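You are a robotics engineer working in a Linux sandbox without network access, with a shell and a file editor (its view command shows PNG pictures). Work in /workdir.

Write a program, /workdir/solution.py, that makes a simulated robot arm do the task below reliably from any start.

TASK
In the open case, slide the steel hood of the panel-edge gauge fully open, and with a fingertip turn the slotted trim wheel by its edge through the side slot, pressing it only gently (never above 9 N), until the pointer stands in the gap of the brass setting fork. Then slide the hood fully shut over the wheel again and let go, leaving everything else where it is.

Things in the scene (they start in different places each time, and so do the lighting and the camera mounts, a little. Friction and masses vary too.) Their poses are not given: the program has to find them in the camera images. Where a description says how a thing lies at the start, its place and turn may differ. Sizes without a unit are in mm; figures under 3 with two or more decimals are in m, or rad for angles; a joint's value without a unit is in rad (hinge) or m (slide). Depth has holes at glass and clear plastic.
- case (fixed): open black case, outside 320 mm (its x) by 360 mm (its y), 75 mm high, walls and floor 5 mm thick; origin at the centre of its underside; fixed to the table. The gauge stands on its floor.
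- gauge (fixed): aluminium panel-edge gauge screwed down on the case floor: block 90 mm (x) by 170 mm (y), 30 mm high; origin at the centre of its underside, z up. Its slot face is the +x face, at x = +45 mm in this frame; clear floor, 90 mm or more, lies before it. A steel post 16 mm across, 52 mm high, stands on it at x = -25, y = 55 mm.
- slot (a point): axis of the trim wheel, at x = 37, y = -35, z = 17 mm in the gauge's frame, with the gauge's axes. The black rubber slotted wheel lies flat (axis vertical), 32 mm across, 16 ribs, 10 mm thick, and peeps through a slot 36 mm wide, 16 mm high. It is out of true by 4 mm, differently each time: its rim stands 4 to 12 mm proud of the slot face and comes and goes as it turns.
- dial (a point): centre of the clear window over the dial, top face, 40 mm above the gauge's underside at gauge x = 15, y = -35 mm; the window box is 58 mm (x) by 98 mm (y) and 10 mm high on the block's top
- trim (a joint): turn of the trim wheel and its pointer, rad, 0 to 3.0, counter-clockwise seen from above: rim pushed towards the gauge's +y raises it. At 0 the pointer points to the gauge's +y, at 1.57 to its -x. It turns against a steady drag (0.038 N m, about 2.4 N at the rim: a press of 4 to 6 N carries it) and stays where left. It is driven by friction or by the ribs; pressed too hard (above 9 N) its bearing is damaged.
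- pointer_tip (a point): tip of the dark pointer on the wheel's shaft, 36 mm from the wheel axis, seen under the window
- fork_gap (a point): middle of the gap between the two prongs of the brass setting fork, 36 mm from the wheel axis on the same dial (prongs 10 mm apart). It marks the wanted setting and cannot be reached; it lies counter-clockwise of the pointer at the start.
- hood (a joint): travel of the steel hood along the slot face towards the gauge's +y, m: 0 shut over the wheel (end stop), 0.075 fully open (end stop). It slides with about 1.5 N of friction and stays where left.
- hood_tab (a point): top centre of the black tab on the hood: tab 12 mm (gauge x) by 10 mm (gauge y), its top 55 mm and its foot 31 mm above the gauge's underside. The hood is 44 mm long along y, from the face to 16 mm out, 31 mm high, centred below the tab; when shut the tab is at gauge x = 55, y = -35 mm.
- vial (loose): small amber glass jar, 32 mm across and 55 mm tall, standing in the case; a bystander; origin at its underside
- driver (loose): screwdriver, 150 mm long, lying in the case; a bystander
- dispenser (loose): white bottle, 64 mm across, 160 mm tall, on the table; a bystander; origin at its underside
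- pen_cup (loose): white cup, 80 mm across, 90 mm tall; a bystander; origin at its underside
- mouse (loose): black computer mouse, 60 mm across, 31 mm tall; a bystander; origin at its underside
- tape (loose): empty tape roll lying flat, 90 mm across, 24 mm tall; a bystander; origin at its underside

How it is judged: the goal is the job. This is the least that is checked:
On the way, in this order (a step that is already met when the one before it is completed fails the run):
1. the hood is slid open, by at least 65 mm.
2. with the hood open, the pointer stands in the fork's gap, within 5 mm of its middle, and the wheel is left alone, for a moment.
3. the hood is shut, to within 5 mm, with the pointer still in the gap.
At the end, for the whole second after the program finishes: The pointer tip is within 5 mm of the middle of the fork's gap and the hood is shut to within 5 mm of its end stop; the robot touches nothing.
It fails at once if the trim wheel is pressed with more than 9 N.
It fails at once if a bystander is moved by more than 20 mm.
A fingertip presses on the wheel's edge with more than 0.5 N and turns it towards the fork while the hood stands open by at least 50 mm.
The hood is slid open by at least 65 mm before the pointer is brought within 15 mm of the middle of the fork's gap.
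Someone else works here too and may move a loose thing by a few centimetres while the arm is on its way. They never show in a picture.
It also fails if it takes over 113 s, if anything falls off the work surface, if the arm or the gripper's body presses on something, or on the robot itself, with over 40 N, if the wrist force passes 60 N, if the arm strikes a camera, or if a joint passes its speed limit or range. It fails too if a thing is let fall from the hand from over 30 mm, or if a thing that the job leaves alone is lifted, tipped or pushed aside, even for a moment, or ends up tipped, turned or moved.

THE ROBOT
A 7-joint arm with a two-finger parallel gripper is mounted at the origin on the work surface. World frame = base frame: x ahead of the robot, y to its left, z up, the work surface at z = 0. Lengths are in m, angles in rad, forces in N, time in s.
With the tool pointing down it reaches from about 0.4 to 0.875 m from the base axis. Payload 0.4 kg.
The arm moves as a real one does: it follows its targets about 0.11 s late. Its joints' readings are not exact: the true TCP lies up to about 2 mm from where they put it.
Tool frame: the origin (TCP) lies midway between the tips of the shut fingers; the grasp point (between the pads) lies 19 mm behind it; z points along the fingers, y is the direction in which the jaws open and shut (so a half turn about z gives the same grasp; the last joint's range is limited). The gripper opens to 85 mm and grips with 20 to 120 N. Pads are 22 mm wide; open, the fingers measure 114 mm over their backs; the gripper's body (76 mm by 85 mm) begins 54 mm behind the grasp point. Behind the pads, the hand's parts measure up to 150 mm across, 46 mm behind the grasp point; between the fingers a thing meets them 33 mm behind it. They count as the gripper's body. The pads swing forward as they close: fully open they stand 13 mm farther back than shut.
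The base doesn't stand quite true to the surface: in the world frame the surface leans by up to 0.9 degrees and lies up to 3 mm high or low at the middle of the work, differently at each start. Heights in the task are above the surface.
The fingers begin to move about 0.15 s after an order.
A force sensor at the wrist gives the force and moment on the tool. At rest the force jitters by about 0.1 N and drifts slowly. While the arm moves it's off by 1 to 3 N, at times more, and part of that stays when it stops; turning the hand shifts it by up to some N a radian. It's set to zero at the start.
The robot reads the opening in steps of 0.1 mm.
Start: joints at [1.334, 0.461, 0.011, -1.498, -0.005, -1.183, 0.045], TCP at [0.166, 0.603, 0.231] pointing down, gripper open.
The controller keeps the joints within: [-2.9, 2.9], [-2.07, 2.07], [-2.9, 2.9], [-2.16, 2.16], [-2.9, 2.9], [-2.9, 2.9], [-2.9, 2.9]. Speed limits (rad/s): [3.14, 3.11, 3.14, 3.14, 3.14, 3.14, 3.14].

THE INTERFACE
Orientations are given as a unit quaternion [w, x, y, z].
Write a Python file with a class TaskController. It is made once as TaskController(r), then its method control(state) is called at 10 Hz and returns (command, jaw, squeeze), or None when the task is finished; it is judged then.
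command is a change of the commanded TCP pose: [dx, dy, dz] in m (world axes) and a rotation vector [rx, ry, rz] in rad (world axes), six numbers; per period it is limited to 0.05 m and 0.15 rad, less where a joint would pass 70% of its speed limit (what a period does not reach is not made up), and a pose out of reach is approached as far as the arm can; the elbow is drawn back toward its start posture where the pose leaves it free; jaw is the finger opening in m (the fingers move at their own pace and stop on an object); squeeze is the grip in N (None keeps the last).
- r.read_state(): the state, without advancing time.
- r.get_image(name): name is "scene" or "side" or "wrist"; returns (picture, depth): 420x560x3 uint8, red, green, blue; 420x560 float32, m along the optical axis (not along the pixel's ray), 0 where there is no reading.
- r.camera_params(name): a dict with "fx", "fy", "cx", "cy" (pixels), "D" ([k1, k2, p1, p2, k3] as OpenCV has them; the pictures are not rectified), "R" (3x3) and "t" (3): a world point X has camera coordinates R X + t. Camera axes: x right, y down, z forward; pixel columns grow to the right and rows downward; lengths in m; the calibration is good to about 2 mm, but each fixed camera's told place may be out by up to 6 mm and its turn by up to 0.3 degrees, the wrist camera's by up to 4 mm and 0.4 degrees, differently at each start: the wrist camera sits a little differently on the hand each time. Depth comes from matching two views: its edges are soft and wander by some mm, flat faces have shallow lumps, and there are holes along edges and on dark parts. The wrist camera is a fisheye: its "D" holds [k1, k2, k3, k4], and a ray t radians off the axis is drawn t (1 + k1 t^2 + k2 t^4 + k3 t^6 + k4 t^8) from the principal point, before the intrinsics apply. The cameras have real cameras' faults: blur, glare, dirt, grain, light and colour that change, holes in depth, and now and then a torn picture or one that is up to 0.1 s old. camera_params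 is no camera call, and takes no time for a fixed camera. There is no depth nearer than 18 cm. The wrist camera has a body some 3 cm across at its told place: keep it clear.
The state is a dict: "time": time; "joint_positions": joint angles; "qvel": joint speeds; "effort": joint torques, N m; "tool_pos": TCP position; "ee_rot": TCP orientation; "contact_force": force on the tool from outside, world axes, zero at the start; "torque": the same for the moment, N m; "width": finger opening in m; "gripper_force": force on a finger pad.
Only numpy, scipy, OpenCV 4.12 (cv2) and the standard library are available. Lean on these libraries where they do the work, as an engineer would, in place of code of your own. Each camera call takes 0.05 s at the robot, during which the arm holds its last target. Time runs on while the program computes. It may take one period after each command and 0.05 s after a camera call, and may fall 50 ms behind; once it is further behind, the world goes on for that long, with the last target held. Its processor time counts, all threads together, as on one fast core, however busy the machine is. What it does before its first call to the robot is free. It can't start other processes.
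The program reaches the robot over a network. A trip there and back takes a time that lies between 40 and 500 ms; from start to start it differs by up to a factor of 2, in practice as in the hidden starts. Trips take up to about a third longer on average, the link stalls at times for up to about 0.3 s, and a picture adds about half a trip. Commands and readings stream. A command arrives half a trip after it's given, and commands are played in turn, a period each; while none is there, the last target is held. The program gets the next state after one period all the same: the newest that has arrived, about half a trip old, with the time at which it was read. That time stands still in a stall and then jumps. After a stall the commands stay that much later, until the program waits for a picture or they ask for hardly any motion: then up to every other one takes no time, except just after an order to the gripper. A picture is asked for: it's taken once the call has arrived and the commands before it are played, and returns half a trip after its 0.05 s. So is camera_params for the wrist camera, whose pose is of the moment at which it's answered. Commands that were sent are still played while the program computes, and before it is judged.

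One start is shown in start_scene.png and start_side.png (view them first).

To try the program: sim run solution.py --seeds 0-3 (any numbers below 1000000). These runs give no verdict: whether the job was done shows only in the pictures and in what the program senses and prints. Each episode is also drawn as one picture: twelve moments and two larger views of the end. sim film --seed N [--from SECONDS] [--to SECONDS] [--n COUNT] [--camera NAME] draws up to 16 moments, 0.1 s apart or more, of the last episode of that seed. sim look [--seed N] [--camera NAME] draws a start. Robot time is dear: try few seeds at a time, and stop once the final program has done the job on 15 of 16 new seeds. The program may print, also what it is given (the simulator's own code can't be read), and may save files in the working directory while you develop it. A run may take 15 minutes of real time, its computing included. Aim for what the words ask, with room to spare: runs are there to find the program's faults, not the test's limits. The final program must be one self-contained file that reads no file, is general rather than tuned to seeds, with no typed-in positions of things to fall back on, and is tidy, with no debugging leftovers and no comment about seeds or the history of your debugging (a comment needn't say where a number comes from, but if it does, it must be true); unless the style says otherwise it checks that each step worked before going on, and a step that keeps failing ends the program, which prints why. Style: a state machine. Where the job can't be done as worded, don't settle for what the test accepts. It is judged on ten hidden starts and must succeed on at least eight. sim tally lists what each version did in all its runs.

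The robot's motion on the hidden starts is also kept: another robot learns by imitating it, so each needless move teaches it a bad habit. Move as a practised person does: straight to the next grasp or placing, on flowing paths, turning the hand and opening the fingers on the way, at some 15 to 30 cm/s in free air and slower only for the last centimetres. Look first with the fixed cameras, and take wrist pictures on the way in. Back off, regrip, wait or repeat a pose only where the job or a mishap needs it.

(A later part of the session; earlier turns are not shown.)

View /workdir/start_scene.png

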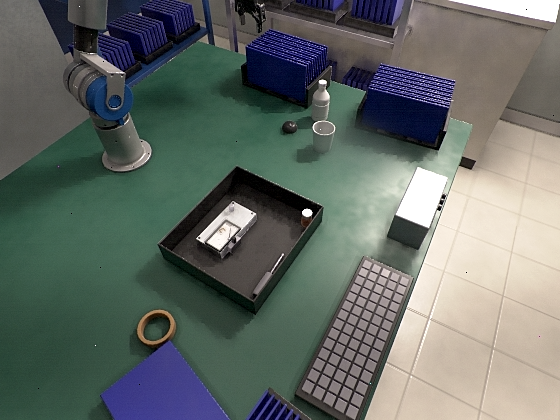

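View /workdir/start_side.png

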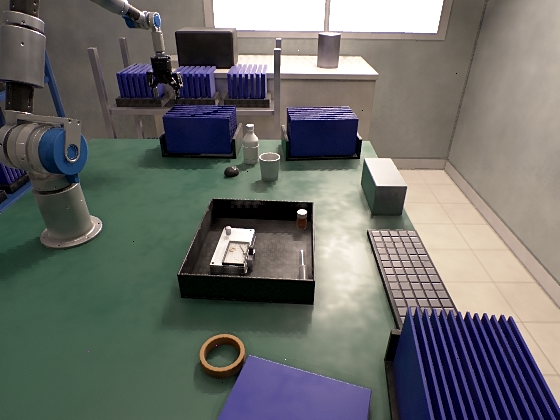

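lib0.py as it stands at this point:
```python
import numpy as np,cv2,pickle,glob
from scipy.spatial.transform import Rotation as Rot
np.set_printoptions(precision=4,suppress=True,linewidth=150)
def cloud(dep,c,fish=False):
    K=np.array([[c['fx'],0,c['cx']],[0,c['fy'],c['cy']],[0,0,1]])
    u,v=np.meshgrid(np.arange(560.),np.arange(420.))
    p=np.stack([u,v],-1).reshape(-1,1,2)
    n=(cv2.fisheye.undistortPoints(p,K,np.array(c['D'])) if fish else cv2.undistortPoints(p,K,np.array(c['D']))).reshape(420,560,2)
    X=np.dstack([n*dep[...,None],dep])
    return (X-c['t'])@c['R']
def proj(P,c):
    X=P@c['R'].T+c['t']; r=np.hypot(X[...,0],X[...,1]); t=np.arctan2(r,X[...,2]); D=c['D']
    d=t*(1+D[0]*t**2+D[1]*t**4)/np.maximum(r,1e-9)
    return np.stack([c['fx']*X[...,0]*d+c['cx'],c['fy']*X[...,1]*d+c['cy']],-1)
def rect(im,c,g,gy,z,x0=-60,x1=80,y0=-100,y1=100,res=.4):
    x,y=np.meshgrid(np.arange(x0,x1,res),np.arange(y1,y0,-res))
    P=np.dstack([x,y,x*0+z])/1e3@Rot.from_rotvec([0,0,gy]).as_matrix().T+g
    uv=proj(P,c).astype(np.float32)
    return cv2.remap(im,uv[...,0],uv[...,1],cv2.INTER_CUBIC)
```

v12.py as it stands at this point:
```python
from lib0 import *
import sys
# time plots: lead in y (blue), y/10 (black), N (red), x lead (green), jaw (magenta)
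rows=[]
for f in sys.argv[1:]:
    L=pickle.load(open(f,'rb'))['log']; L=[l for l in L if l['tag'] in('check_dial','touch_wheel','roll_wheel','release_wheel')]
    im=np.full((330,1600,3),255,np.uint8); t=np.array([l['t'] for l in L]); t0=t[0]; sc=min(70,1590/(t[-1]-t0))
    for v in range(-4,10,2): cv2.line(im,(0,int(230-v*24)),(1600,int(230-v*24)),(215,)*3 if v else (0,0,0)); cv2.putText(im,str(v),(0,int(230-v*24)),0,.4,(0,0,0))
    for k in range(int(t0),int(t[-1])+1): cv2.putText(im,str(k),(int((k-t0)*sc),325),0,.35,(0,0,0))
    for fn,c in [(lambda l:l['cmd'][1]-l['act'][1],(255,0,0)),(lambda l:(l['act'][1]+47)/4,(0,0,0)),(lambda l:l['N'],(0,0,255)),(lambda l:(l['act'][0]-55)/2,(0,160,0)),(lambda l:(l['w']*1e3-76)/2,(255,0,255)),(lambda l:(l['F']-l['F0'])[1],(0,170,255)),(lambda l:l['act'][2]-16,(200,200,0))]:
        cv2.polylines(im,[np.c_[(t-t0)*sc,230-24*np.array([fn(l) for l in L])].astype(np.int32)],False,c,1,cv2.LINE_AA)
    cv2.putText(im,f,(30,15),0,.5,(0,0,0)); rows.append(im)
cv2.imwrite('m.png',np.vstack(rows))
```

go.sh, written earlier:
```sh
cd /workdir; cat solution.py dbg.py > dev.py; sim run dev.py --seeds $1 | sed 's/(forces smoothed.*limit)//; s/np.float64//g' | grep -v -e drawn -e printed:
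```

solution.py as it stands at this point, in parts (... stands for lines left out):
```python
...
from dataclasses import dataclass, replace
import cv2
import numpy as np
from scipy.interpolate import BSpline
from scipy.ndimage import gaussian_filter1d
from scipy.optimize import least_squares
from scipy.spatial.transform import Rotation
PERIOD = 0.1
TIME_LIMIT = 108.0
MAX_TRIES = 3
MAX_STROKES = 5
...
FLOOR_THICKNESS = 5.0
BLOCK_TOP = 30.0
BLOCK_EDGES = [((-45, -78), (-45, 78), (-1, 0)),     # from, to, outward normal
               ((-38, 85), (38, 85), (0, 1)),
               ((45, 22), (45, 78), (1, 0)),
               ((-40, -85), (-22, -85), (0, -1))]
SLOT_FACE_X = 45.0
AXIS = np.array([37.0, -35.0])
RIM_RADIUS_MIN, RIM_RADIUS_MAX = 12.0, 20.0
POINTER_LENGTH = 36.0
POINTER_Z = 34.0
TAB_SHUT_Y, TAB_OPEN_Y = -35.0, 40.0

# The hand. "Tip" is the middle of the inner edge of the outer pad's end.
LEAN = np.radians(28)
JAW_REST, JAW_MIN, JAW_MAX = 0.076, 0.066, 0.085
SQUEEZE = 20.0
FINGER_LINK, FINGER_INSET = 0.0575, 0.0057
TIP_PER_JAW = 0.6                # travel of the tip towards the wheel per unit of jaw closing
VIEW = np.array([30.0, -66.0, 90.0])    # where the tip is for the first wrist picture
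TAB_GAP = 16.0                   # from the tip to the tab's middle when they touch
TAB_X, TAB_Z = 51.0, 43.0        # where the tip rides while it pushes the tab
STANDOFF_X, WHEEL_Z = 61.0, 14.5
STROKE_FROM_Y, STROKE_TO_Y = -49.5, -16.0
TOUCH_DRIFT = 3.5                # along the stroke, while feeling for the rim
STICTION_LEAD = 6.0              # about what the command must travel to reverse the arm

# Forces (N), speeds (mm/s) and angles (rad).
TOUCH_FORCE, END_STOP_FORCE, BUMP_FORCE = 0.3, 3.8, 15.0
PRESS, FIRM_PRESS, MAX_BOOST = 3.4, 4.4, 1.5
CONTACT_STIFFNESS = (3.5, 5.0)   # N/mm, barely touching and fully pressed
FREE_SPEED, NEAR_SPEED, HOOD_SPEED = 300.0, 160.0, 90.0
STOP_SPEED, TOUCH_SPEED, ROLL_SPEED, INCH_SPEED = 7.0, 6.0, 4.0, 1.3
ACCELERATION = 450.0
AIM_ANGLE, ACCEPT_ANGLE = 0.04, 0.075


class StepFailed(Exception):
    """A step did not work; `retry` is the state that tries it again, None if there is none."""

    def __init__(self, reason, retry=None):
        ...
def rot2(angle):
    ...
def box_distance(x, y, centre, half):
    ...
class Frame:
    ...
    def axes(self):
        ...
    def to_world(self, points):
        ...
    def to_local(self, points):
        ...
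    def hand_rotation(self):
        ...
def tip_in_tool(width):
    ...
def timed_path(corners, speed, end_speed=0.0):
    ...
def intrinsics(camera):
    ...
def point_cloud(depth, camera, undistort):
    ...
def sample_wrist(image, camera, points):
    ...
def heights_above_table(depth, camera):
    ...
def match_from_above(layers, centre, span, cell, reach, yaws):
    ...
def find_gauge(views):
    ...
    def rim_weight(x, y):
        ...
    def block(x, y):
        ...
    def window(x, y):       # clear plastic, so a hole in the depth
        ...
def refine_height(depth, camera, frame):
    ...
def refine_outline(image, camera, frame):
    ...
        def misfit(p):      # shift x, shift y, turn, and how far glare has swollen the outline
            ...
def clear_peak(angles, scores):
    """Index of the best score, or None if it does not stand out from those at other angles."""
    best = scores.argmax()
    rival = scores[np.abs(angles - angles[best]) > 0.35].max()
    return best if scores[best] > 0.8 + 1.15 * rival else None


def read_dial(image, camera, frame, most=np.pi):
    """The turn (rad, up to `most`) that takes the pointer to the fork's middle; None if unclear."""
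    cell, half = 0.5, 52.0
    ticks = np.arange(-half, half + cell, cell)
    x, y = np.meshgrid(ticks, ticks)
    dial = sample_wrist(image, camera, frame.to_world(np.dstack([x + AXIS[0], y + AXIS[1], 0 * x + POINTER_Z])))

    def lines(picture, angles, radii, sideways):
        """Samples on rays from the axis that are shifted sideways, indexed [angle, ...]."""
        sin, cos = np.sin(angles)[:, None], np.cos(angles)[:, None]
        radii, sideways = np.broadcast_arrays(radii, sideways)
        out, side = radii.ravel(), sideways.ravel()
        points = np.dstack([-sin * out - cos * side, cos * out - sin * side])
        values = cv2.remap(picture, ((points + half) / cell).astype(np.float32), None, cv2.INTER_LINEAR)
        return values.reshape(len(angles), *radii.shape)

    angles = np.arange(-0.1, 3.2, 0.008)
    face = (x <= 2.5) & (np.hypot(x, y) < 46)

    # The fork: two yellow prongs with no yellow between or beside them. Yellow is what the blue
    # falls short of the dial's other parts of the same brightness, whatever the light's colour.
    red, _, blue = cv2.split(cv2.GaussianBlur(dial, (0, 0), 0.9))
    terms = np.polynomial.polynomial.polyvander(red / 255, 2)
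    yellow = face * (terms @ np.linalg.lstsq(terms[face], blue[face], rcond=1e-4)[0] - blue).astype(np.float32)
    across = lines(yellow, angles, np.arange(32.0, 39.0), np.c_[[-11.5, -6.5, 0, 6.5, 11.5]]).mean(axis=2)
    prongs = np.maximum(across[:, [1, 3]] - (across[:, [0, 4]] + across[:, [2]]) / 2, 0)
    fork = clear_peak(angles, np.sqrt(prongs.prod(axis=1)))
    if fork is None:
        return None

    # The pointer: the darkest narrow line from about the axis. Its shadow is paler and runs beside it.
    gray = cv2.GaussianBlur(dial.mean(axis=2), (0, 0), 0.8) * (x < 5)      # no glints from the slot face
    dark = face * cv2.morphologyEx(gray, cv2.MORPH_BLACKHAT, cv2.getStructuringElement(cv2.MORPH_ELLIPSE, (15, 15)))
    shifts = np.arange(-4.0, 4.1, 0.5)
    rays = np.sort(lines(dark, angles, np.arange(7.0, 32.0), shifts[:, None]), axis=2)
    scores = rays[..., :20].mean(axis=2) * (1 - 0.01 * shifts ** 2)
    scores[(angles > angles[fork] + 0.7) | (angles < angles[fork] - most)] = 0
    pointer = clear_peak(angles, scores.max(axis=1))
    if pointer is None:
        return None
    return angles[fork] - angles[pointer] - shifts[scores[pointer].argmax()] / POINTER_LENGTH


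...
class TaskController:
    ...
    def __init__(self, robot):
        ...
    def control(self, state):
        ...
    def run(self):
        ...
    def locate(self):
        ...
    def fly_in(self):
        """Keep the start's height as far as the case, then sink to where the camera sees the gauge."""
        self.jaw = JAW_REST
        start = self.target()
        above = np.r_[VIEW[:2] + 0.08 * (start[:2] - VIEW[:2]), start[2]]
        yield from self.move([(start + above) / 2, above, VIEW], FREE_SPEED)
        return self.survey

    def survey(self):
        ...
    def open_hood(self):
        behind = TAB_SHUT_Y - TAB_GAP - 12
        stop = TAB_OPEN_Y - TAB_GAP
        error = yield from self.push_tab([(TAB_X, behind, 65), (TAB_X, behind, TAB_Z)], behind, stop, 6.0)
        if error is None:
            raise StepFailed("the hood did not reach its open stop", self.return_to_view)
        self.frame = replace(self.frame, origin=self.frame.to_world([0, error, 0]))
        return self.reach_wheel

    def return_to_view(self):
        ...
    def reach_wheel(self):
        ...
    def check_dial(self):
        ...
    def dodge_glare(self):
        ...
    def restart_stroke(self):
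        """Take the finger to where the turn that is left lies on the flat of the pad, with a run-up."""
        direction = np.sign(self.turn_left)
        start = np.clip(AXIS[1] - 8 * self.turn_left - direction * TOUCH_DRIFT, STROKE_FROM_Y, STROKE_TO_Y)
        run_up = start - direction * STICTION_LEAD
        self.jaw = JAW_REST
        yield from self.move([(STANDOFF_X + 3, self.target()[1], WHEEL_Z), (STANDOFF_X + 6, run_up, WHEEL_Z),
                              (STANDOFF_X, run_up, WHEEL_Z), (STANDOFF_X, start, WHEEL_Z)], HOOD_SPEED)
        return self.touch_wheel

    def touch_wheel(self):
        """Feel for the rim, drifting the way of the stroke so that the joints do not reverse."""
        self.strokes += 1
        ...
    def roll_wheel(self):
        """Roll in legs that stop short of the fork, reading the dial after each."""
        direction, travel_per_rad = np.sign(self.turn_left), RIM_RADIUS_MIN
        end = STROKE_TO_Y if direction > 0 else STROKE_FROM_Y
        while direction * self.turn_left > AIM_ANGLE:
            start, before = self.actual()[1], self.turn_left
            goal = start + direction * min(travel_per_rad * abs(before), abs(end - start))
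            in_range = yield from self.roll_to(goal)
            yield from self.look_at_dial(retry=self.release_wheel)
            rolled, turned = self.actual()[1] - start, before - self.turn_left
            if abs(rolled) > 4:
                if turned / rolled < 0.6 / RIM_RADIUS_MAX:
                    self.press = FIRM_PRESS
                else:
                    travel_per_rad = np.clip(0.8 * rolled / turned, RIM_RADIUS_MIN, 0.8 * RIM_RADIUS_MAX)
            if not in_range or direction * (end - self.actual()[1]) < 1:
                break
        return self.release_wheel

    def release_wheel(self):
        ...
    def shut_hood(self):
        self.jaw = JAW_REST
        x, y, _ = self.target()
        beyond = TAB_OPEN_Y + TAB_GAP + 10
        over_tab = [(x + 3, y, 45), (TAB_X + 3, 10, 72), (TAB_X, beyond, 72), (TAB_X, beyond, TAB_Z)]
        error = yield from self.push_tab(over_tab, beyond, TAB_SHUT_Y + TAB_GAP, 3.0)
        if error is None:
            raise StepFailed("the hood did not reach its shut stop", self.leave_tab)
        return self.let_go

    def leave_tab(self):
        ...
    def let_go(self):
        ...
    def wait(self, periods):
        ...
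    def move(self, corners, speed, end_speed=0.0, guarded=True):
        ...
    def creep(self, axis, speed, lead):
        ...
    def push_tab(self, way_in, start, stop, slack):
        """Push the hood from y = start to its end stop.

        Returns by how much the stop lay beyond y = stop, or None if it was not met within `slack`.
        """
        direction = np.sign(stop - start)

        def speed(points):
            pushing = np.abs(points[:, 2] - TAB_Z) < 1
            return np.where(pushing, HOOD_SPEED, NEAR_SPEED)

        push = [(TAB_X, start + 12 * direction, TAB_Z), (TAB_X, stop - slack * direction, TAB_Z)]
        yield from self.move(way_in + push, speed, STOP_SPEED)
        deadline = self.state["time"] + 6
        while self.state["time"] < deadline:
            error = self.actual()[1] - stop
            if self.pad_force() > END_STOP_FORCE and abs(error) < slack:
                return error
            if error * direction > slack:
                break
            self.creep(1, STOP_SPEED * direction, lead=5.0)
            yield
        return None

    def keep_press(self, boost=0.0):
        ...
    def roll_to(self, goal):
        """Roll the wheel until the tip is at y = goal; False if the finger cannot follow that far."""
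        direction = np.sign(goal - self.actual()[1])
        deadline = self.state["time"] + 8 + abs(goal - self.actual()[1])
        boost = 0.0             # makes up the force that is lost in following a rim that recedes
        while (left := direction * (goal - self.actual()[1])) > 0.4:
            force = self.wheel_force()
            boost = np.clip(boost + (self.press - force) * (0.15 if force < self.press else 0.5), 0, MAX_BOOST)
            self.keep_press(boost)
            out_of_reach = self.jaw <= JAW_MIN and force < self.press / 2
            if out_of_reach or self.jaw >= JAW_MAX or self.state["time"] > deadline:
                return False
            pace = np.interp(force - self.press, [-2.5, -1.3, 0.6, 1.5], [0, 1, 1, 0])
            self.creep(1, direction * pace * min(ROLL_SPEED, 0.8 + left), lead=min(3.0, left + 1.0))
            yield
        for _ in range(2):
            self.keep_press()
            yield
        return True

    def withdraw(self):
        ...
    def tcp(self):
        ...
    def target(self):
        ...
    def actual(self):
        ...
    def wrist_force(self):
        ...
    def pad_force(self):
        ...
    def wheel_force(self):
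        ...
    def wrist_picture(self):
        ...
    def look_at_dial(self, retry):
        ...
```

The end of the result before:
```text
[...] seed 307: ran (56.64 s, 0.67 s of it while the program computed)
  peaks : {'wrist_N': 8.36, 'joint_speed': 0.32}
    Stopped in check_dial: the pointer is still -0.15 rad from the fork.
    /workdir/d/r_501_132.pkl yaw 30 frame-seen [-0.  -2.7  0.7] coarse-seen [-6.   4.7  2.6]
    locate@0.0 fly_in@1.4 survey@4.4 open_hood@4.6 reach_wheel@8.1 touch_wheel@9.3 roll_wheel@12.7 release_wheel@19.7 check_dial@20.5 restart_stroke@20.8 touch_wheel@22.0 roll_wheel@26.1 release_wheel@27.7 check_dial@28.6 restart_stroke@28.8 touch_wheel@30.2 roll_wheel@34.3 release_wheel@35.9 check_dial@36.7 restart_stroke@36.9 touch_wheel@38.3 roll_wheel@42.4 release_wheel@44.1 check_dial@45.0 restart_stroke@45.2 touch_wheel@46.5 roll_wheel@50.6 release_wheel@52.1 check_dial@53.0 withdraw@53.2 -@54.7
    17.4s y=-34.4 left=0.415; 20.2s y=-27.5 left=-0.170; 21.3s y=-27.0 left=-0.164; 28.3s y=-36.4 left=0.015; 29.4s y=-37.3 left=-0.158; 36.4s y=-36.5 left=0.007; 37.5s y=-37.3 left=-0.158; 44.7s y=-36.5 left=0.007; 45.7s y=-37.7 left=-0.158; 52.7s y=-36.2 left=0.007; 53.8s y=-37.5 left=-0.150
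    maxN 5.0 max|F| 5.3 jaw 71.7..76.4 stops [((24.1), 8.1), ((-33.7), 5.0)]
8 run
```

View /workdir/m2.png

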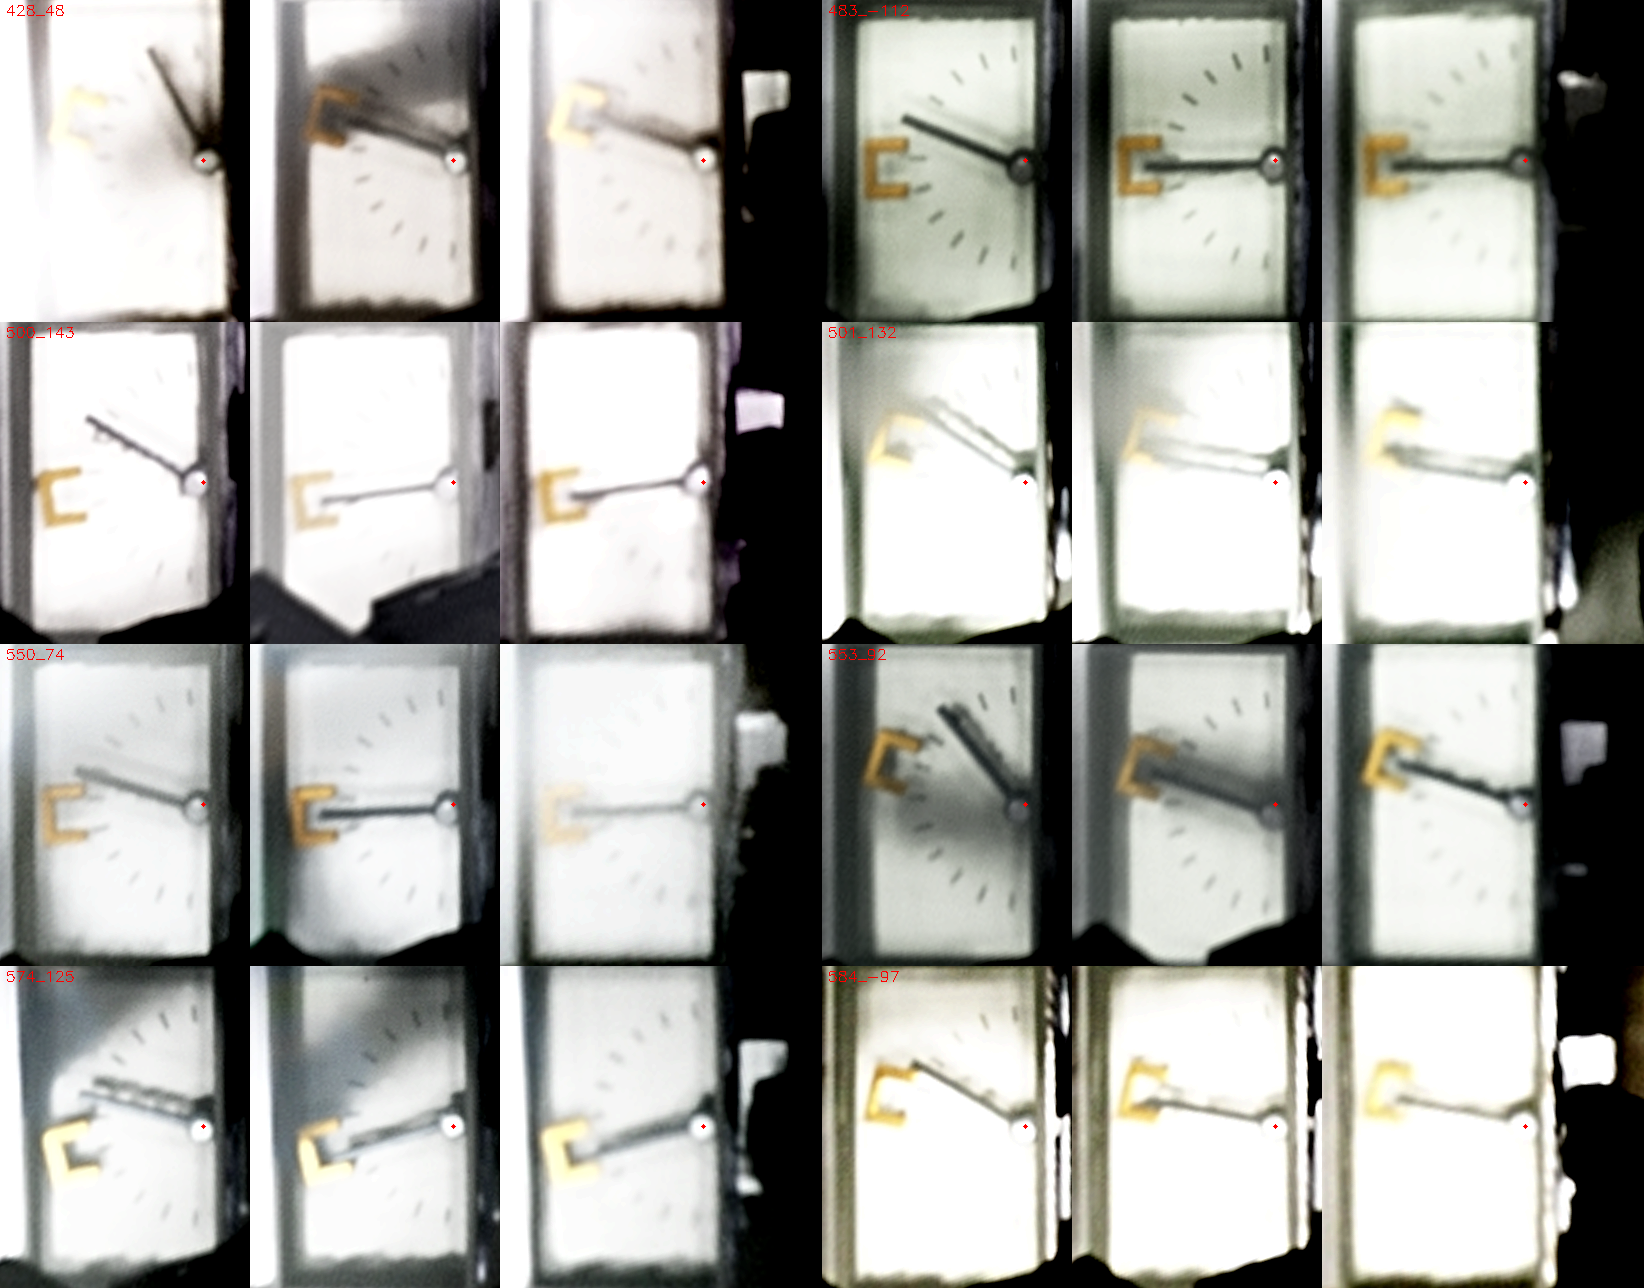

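```bash
cd /workdir; cat > v17.py <<'E'
from lib0 import *
import solution as S
D=[]
for f in sorted(glob.glob('d/r_*'))+sorted(glob.glob('d/a/r_*')):
    P=pickle.load(open(f,'rb'))['pics']; D+=[(f,i,P[i],P[-1]['seen']) for i in sorted({0,1,2,len(P)-3,len(P)-2})]
def hub(im,c,fr):
    cell=.25; t=np.arange(-13,13.01,cell); x,y=np.meshgrid(t,t)
    g=S.sample_wrist(im.mean(2),c,fr.to_world(np.dstack([x+37,y-35,0*x+34]))); g=cv2.GaussianBlur(g,(0,0),1.2)
    o=np.arange(-5,5.01,cell); cx,cy=[a.ravel()[:,None] for a in np.meshgrid(o,o)]
    a=np.linspace(0,2*np.pi,16,endpoint=False)
    ring=lambda r:cv2.remap(g,((cx+r*np.cos(a)+13)/cell).astype(np.float32),((cy+r*np.sin(a)+13)/cell).astype(np.float32),cv2.INTER_LINEAR)
    d=ring(1.8)-ring(3.7)
    s=(np.sign(d)*np.sqrt(abs(d))).mean(1)
    e=ring(5.6)-ring(3.7); s=s+0.5*np.sqrt(np.maximum(e,0))[:,4:13].mean(1)
    k=s.argmax(); return g,cx[k,0],cy[k,0],s[k]
T=[]
for f,i,p,s in D:
    g,hx,hy,sc=hub(p['im'],p['c'],S.Frame(*s))
    v=cv2.cvtColor(cv2.normalize(g,None,0,255,cv2.NORM_MINMAX).astype(np.uint8),cv2.COLOR_GRAY2BGR)
    cv2.circle(v,(int((hx+13)*4),int((hy+13)*4)),2,(0,0,255),-1); v=v[::-1].copy(); cv2.putText(v,'%.1f'%sc,(2,100),0,.4,(255,0,0)); T.append(v)
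while len(T)%15: T.append(T[0]*0)
cv2.imwrite('m.png',np.vstack([np.hstack(T[i:i+15]) for i in range(0,len(T),15)]))
E
python3 v17.py
```

View /workdir/m.png

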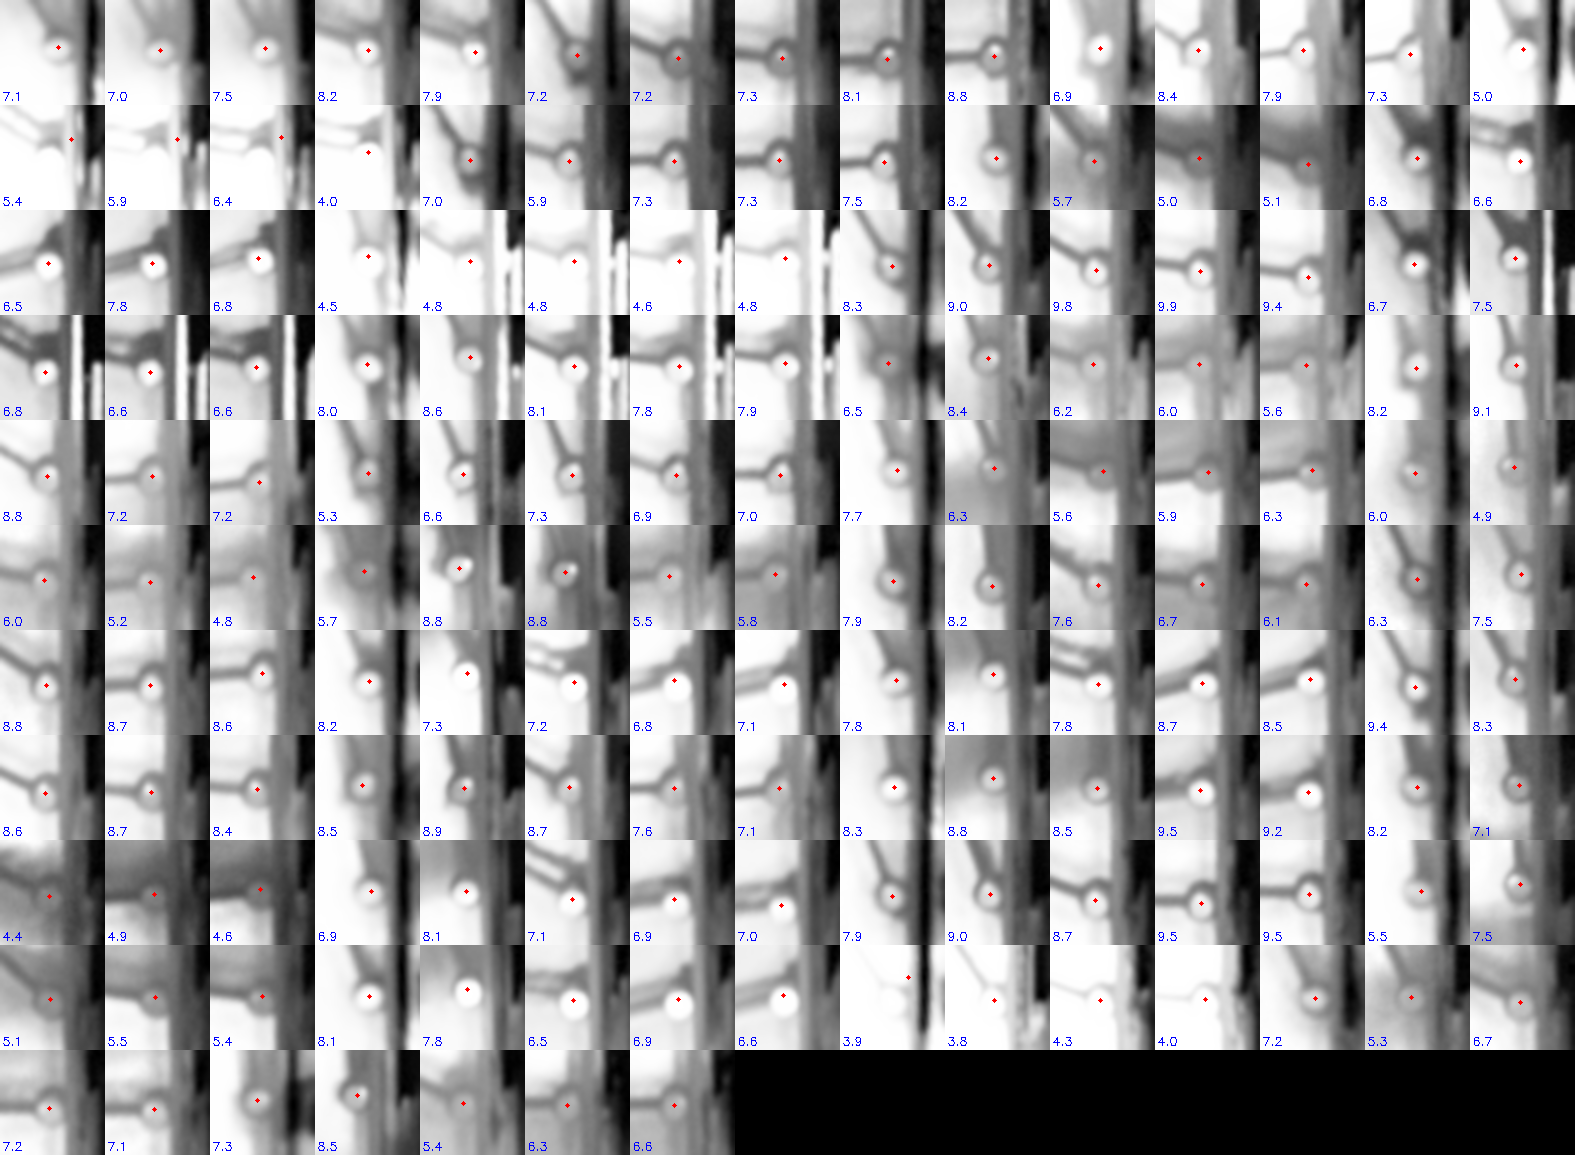

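```bash
cd /workdir; cp solution.py prev.py; python3 - <<'E'
s=open('solution.py').read()
def rep(a,b):
    global s
    assert s.count(a)==1,a
    s=s.replace(a,b)
rep('''def read_dial(''','''def find_hub(image, camera, frame):
    """Where the pointer's hub appears: a light cap in a dark ring, with the light dial beyond."""
    x, y = (grid.ravel() for grid in np.meshgrid(np.arange(-5, 2.6, 0.25), np.arange(-5, 5.1, 0.25)))
    places = AXIS + np.column_stack([x, y])
    around = np.linspace(0, 2 * np.pi, 16, endpoint=False)
    spokes = np.column_stack([np.cos(around), np.sin(around)])
    gray = image.mean(axis=2)
    cap, ring, beyond = (
        sample_wrist(gray, camera, frame.to_world(np.insert(places[:, None] + radius * spokes, 2, POINTER_Z, axis=2)))
        for radius in (1.8, 3.7, 5.6))
    scores = (np.sign(cap - ring) * np.sqrt(np.abs(cap - ring))).mean(axis=1)
    scores += 0.5 * np.sqrt(np.maximum(beyond - ring, 0))[:, spokes[:, 0] < 0.01].mean(axis=1)
    return places[np.argmax(scores - 0.03 * (x ** 2 + y ** 2))]


def read_dial(''')
rep('''    dial = sample_wrist(image, camera, frame.to_world(np.dstack([x + AXIS[0], y + AXIS[1], 0 * x + POINTER_Z])))
''','''    hub = find_hub(image, camera, frame)
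    dial = sample_wrist(image, camera, frame.to_world(np.dstack([x + hub[0], y + hub[1], 0 * x + POINTER_Z])))
''')
rep("rays from the axis that","rays from the hub that")
rep("the darkest narrow line from about the axis. Its shadow is paler and runs beside it.","the darkest narrow line from the hub. Its shadow runs beside it and misses the hub.")
rep("np.arange(-4.0, 4.1, 0.5)","np.arange(-1.5, 1.6, 0.5)")
rep("0.01 * shifts","0.04 * shifts")
# end stop
rep('''behind, stop, 6.0)''','''behind, stop, 9.0)''')
rep('''TAB_SHUT_Y + TAB_GAP, 3.0)''','''TAB_SHUT_Y + TAB_GAP, 3.5)''')
rep("(TAB_X, stop - slack * direction, TAB_Z)]","(TAB_X, stop - min(slack, 6) * direction, TAB_Z)]")
# legs
a=s.index('        direction, travel_per_rad = '); b=s.index('            if not in_range or')
s=s[:a]+'''        direction = np.sign(self.turn_left)
        end = STROKE_TO_Y if direction > 0 else STROKE_FROM_Y
        while direction * self.turn_left > AIM_ANGLE:
            start, before = self.actual()[1], self.turn_left
            leg = min(max(TRAVEL_PER_RAD * abs(before), SHORTEST_LEG), abs(end - start))
            in_range = yield from self.roll_to(start + direction * leg)
            yield from self.look_at_dial(retry=self.release_wheel)
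            rolled, turned = abs(self.actual()[1] - start), direction * (before - self.turn_left)
            if turned < 0.5 * rolled / RIM_RADIUS_MAX:      # the pad slips
                self.press = min(self.press + 0.7, FIRM_PRESS)
'''+s[b:]
rep("RIM_RADIUS_MIN, RIM_RADIUS_MAX = 12.0, 20.0","RIM_RADIUS_MAX = 20.0")
rep("TOUCH_DRIFT = 3.5 ","""TRAVEL_PER_RAD = 13.5            # near the least the wheel needs, so that a leg tends to stop short
SHORTEST_LEG, RUN_ON = 1.0, 0.7  # the arm runs on a little after a leg's last command
TOUCH_DRIFT = 3.5 """)
rep("self.actual()[1])) > 0.4:","self.actual()[1])) > RUN_ON:")
rep("min(ROLL_SPEED, 0.8 + left)","min(ROLL_SPEED, 0.5 + left)")
rep("3.4, 4.4, 1.5","3.4, 4.9, 1.5")
rep("AIM_ANGLE, ACCEPT_ANGLE = 0.04, 0.075","AIM_ANGLE, ACCEPT_ANGLE = 0.05, 0.08")
rep('''        self.jaw = JAW_REST
        yield from self.move([(STANDOFF_X + 3,''','''        self.jaw = JAW_REST
        if direction < 0:       # turning back lifts the rim against the finger more often than not
            self.press = FIRM_PRESS
        yield from self.move([(STANDOFF_X + 3,''') if False else None
rep('''        self.jaw = JAW_REST
        yield from self.move([(STANDOFF_X + 3,''','''        self.jaw = JAW_REST
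        self.press = min(self.press + 0.7, FIRM_PRESS)
        yield from self.move([(STANDOFF_X + 3,''')
s=s.replace("self.press + 0.7","self.press + PRESS_STEP")
rep("PRESS, FIRM_PRESS, MAX_BOOST = 3.4, 4.9, 1.5","PRESS, PRESS_STEP, FIRM_PRESS, MAX_BOOST = 3.4, 0.7, 4.8, 1.5")
open('solution.py','w').write(s)
E
cat > v18.py <<'E'
from lib0 import *
import solution as S, prev, time
T=[]
for f in sorted(glob.glob('d/r_*'))+sorted(glob.glob('d/a/r_*')):
    P=pickle.load(open(f,'rb'))['pics']; s=P[-1]['seen']; t=time.process_time()
    a=[S.read_dial(p['im'],p['c'],S.Frame(*s)) for p in P]; t=(time.process_time()-t)/len(P); b=[prev.read_dial(p['im'],p['c'],prev.Frame(*s)) for p in P]
    print(f[-14:],' '.join(('None' if x is None else '%.2f'%x)+('' if x is not None and y is not None and abs(x-y)<.025 else '(%s)'%(y and round(y,2))) for x,y in zip(a,b)))
print(t)
E
python3 v18.py
```

```text
d/r_428_48.pkl 0.78 0.79 0.79 0.20 0.04 0.04 0.06
r_483_-112.pkl 1.03 0.38 0.14(0.11) -0.06 -0.06 -0.06 -0.06 -0.06 -0.06 -0.05 -0.04 -0.04 -0.04 -0.04 -0.04 -0.03 -0.02 -0.02
/r_500_143.pkl 1.39(1.34) 0.63(0.59) -0.01 -0.02 -0.02
/r_501_132.pkl 0.85 0.26(0.42) -0.18 -0.18 -0.16(0.02) -0.15 -0.16(0.01) -0.16 -0.16(0.01) -0.16 -0.16(0.01) -0.15 -0.16
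d/r_550_74.pkl 1.07 0.35(0.32) 0.06 0.01 0.00 0.00
d/r_553_92.pkl 1.17 0.57(0.54) -0.01 -0.01 0.02
/r_574_125.pkl 1.32 0.62(0.58) -0.02 -0.08 -0.08 -0.05 -0.04 -0.05 -0.06 -0.07 -0.05 -0.03 -0.04 -0.05
/r_584_-97.pkl 1.04 0.30 0.11 -0.05 -0.05 -0.04
a/r_434_55.pkl 0.90 0.90(0.85) 0.37 -0.02 -0.02 -0.01(-0.04)
a/r_450_24.pkl 0.88 0.87(0.81) 0.34(0.3) 0.04 0.03 0.04
a/r_454_91.pkl 0.96 0.98(0.93) 0.31 0.01 -0.00 0.01
/r_462_145.pkl 1.15(1.11) 1.15(1.07) 0.30 0.12 -0.04 -0.04 -0.03
a/r_474_20.pkl 1.34 1.37(1.31) 0.59 -0.02 -0.02 -0.02
a/r_483_62.pkl 1.23 1.25(1.18) 1.22(1.19) 1.20(1.17) 0.34 0.02 0.01
/r_486_100.pkl 1.36 1.35(1.29) 0.40 0.05 -0.01 -0.03 -0.02
/r_507_-52.pkl 1.63 1.61(1.53) 0.30 0.25 0.11 0.02 0.02 0.03
/r_509_-96.pkl 1.27(1.23) 1.30(1.16) 1.30(1.19) 0.57(0.51) 0.06 0.01 -0.01 -0.01
/r_514_144.pkl 1.50(1.53) 1.45 0.53 0.11(0.08) 0.02 0.02
r_529_-167.pkl 1.21 1.22(1.19) 0.65(0.63) 0.01 0.01 0.01
/r_534_111.pkl 1.41 1.43(1.33) 0.53 0.06 -0.02 -0.01 -0.03
a/r_534_70.pkl 1.43(1.46) 1.44(1.37) 0.55 0.29 0.29 -0.01 -0.03 -0.02
a/r_556_11.pkl 1.04 1.05(0.97) 0.38 0.07 0.02 0.02 0.02
r_558_-158.pkl 1.44(1.38) 1.44(1.37) 0.62(0.59) 0.09 0.10 -0.02 -0.03
r_566_-113.pkl 1.62 1.68(1.59) 1.79(1.68) 1.66(1.61) 0.67(0.62) 0.21(0.17) 0.20 0.13 0.13 0.03 0.04 0.01
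a/r_574_19.pkl 1.46 1.45(1.42) 0.51 0.08 0.01 -0.01 -0.02
/r_584_-93.pkl 1.53 1.52(1.43) 0.63(0.59) 0.10 -0.01 -0.01 0.04
/r_588_-38.pkl 1.23 1.23(1.18) 0.37(0.33) -0.03 -0.13 -0.12 -0.09 -0.07 0.02(-0.0) 0.02 0.02
/r_594_-41.pkl 1.38 1.38(1.3) 0.57 0.07 0.02 0.00 0.00
/r_594_-79.pkl 1.47 1.49(1.42) 0.38 0.09 0.02 -0.01 0.04
a/r_614_92.pkl 0.93(0.95) 0.94 0.27 0.02 -0.01
a/r_628_31.pkl 1.14 1.14(1.1) 0.45 0.12 -0.00 -0.01 0.01
a/r_648_51.pkl 1.54(1.68) 1.49(1.36) 0.47(0.44) 0.23 0.14 0.11 0.03 0.02 0.02
0.03338758044444469
```

```bash
cd /workdir; awk 'length>120' solution.py; mkdir -p d/b; mv d/r_* d/b; bash go.sh 302,307; cat solution.py dbg.py > rev.py; cat >> rev.py <<'E'
    def look_at_dial(s,retry):
        yield from _TC.look_at_dial(s,retry); s.notes.append('%.1fs y=%.1f left=%.3f'%(s.state['time'],s.actual()[1],s.turn_left))
        if not any(l['tag']=='release_wheel' for l in s.log): s.turn_left+=0.14
E
sim run rev.py --seeds 303,305 | grep -v drawn; python3 v12.py d/r_*
```

View /workdir/m.png

```text
seed 302: ran (26.46 s, 0.78 s of it while the program computed)
  peaks : {'wrist_N': 11.19, 'joint_speed': 0.25}
    Done: hood shut, pointer 1.3 mm from the fork's middle.
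    /workdir/d/r_428_48.pkl yaw -5 frame-seen [-0.   6.2 -0.7] coarse-seen [-3.9  9.6 -2.9]
    locate@0.0 fly_in@1.3 survey@4.5 open_hood@4.7 reach_wheel@9.2 touch_wheel@10.4 roll_wheel@13.2 release_wheel@18.4 check_dial@19.1 shut_hood@19.3 let_go@23.6 -@24.6
    17.4s y=-35.7 left=0.118; 18.8s y=-34.1 left=0.028; 19.7s y=-32.6 left=0.036
    maxN 5.1 max|F| 4.9 jaw 73.5..76.2 stops [((24.1), 7.1), ((-19.6), 10.3)]
seed 307: ran (27.17 s, 0.67 s of it while the program computed)
  peaks : {'wrist_N': 9.51, 'joint_speed': 0.32}
    Done: hood shut, pointer 1.2 mm from the fork's middle.
    /workdir/d/r_501_132.pkl yaw 30 frame-seen [-0.  -2.7  0.7] coarse-seen [-6.   4.7  2.6]
    locate@0.0 fly_in@1.4 survey@4.4 open_hood@4.6 reach_wheel@8.1 touch_wheel@9.3 roll_wheel@12.7 release_wheel@18.9 check_dial@19.7 shut_hood@19.9 let_go@24.2 -@25.2
    17.6s y=-33.1 left=0.248; 19.4s y=-29.6 left=0.024; 20.5s y=-29.3 left=0.032
    maxN 4.6 max|F| 5.1 jaw 73.1..76.2 stops [((24.1), 8.1), ((-19.8), 9.2)]
2 run
seed 303: ran (42.98 s, 0.79 s of it while the program computed)
  peaks (forces smoothed over 0.04 s; joint_speed as a share of its limit): {'wrist_N': 11.62, 'joint_speed': 0.25}
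  printed:
    Done: hood shut, pointer 0.3 mm from the fork's middle.
    /workdir/d/r_483_-112.pkl yaw -37 frame-seen [-0.  -1.6  1. ] coarse-seen [-9.5 -1.5  4.1]
    locate@0.0 fly_in@1.5 survey@5.1 open_hood@5.3 reach_wheel@9.0 touch_wheel@10.2 roll_wheel@13.8 release_wheel@23.9 check_dial@24.8 restart_stroke@25.0 touch_wheel@26.2 roll_wheel@30.1 release_wheel@34.4 check_dial@35.2 shut_hood@35.4 let_go@40.0 -@41.0
    20.2s y=-31.6 left=0.304; 22.9s y=-25.5 left=-0.056; 24.5s y=-24.1 left=-0.168; 25.6s y=-23.3 left=-0.168; 32.9s y=-36.3 left=-0.168; 35.0s y=-38.5 left=-0.014; 36.0s y=-41.0 left=-0.008
    maxN 6.0 max|F| 6.8 jaw 73.7..77.7 stops [(np.float64(24.2), 7.3), (np.float64(-19.8), 10.1)]
seed 305: ran (32.37 s, 0.71 s of it while the program computed)
  peaks (forces smoothed over 0.04 s; joint_speed as a share of its limit): {'wrist_N': 12.84, 'joint_speed': 0.28}
  printed:
    Done: hood shut, pointer 2.7 mm from the fork's middle.
    /workdir/d/r_574_125.pkl yaw 20 frame-seen [ 0.  -0.2  1.7] coarse-seen [-3.3  9.5  6.6]
    locate@0.0 fly_in@1.4 survey@4.6 open_hood@4.8 reach_wheel@8.7 touch_wheel@9.9 roll_wheel@13.3 release_wheel@23.7 check_dial@24.6 shut_hood@24.8 let_go@29.3 -@30.3
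    19.7s y=-28.0 left=0.356; 22.5s y=-20.8 left=-0.028; 24.3s y=-19.5 left=-0.124; 25.4s y=-19.0 left=-0.074
    maxN 4.9 max|F| 6.1 jaw 69.9..77.2 stops [(np.float64(24.1), 7.0), (np.float64(-19.7), 12.1)]
2 run
```

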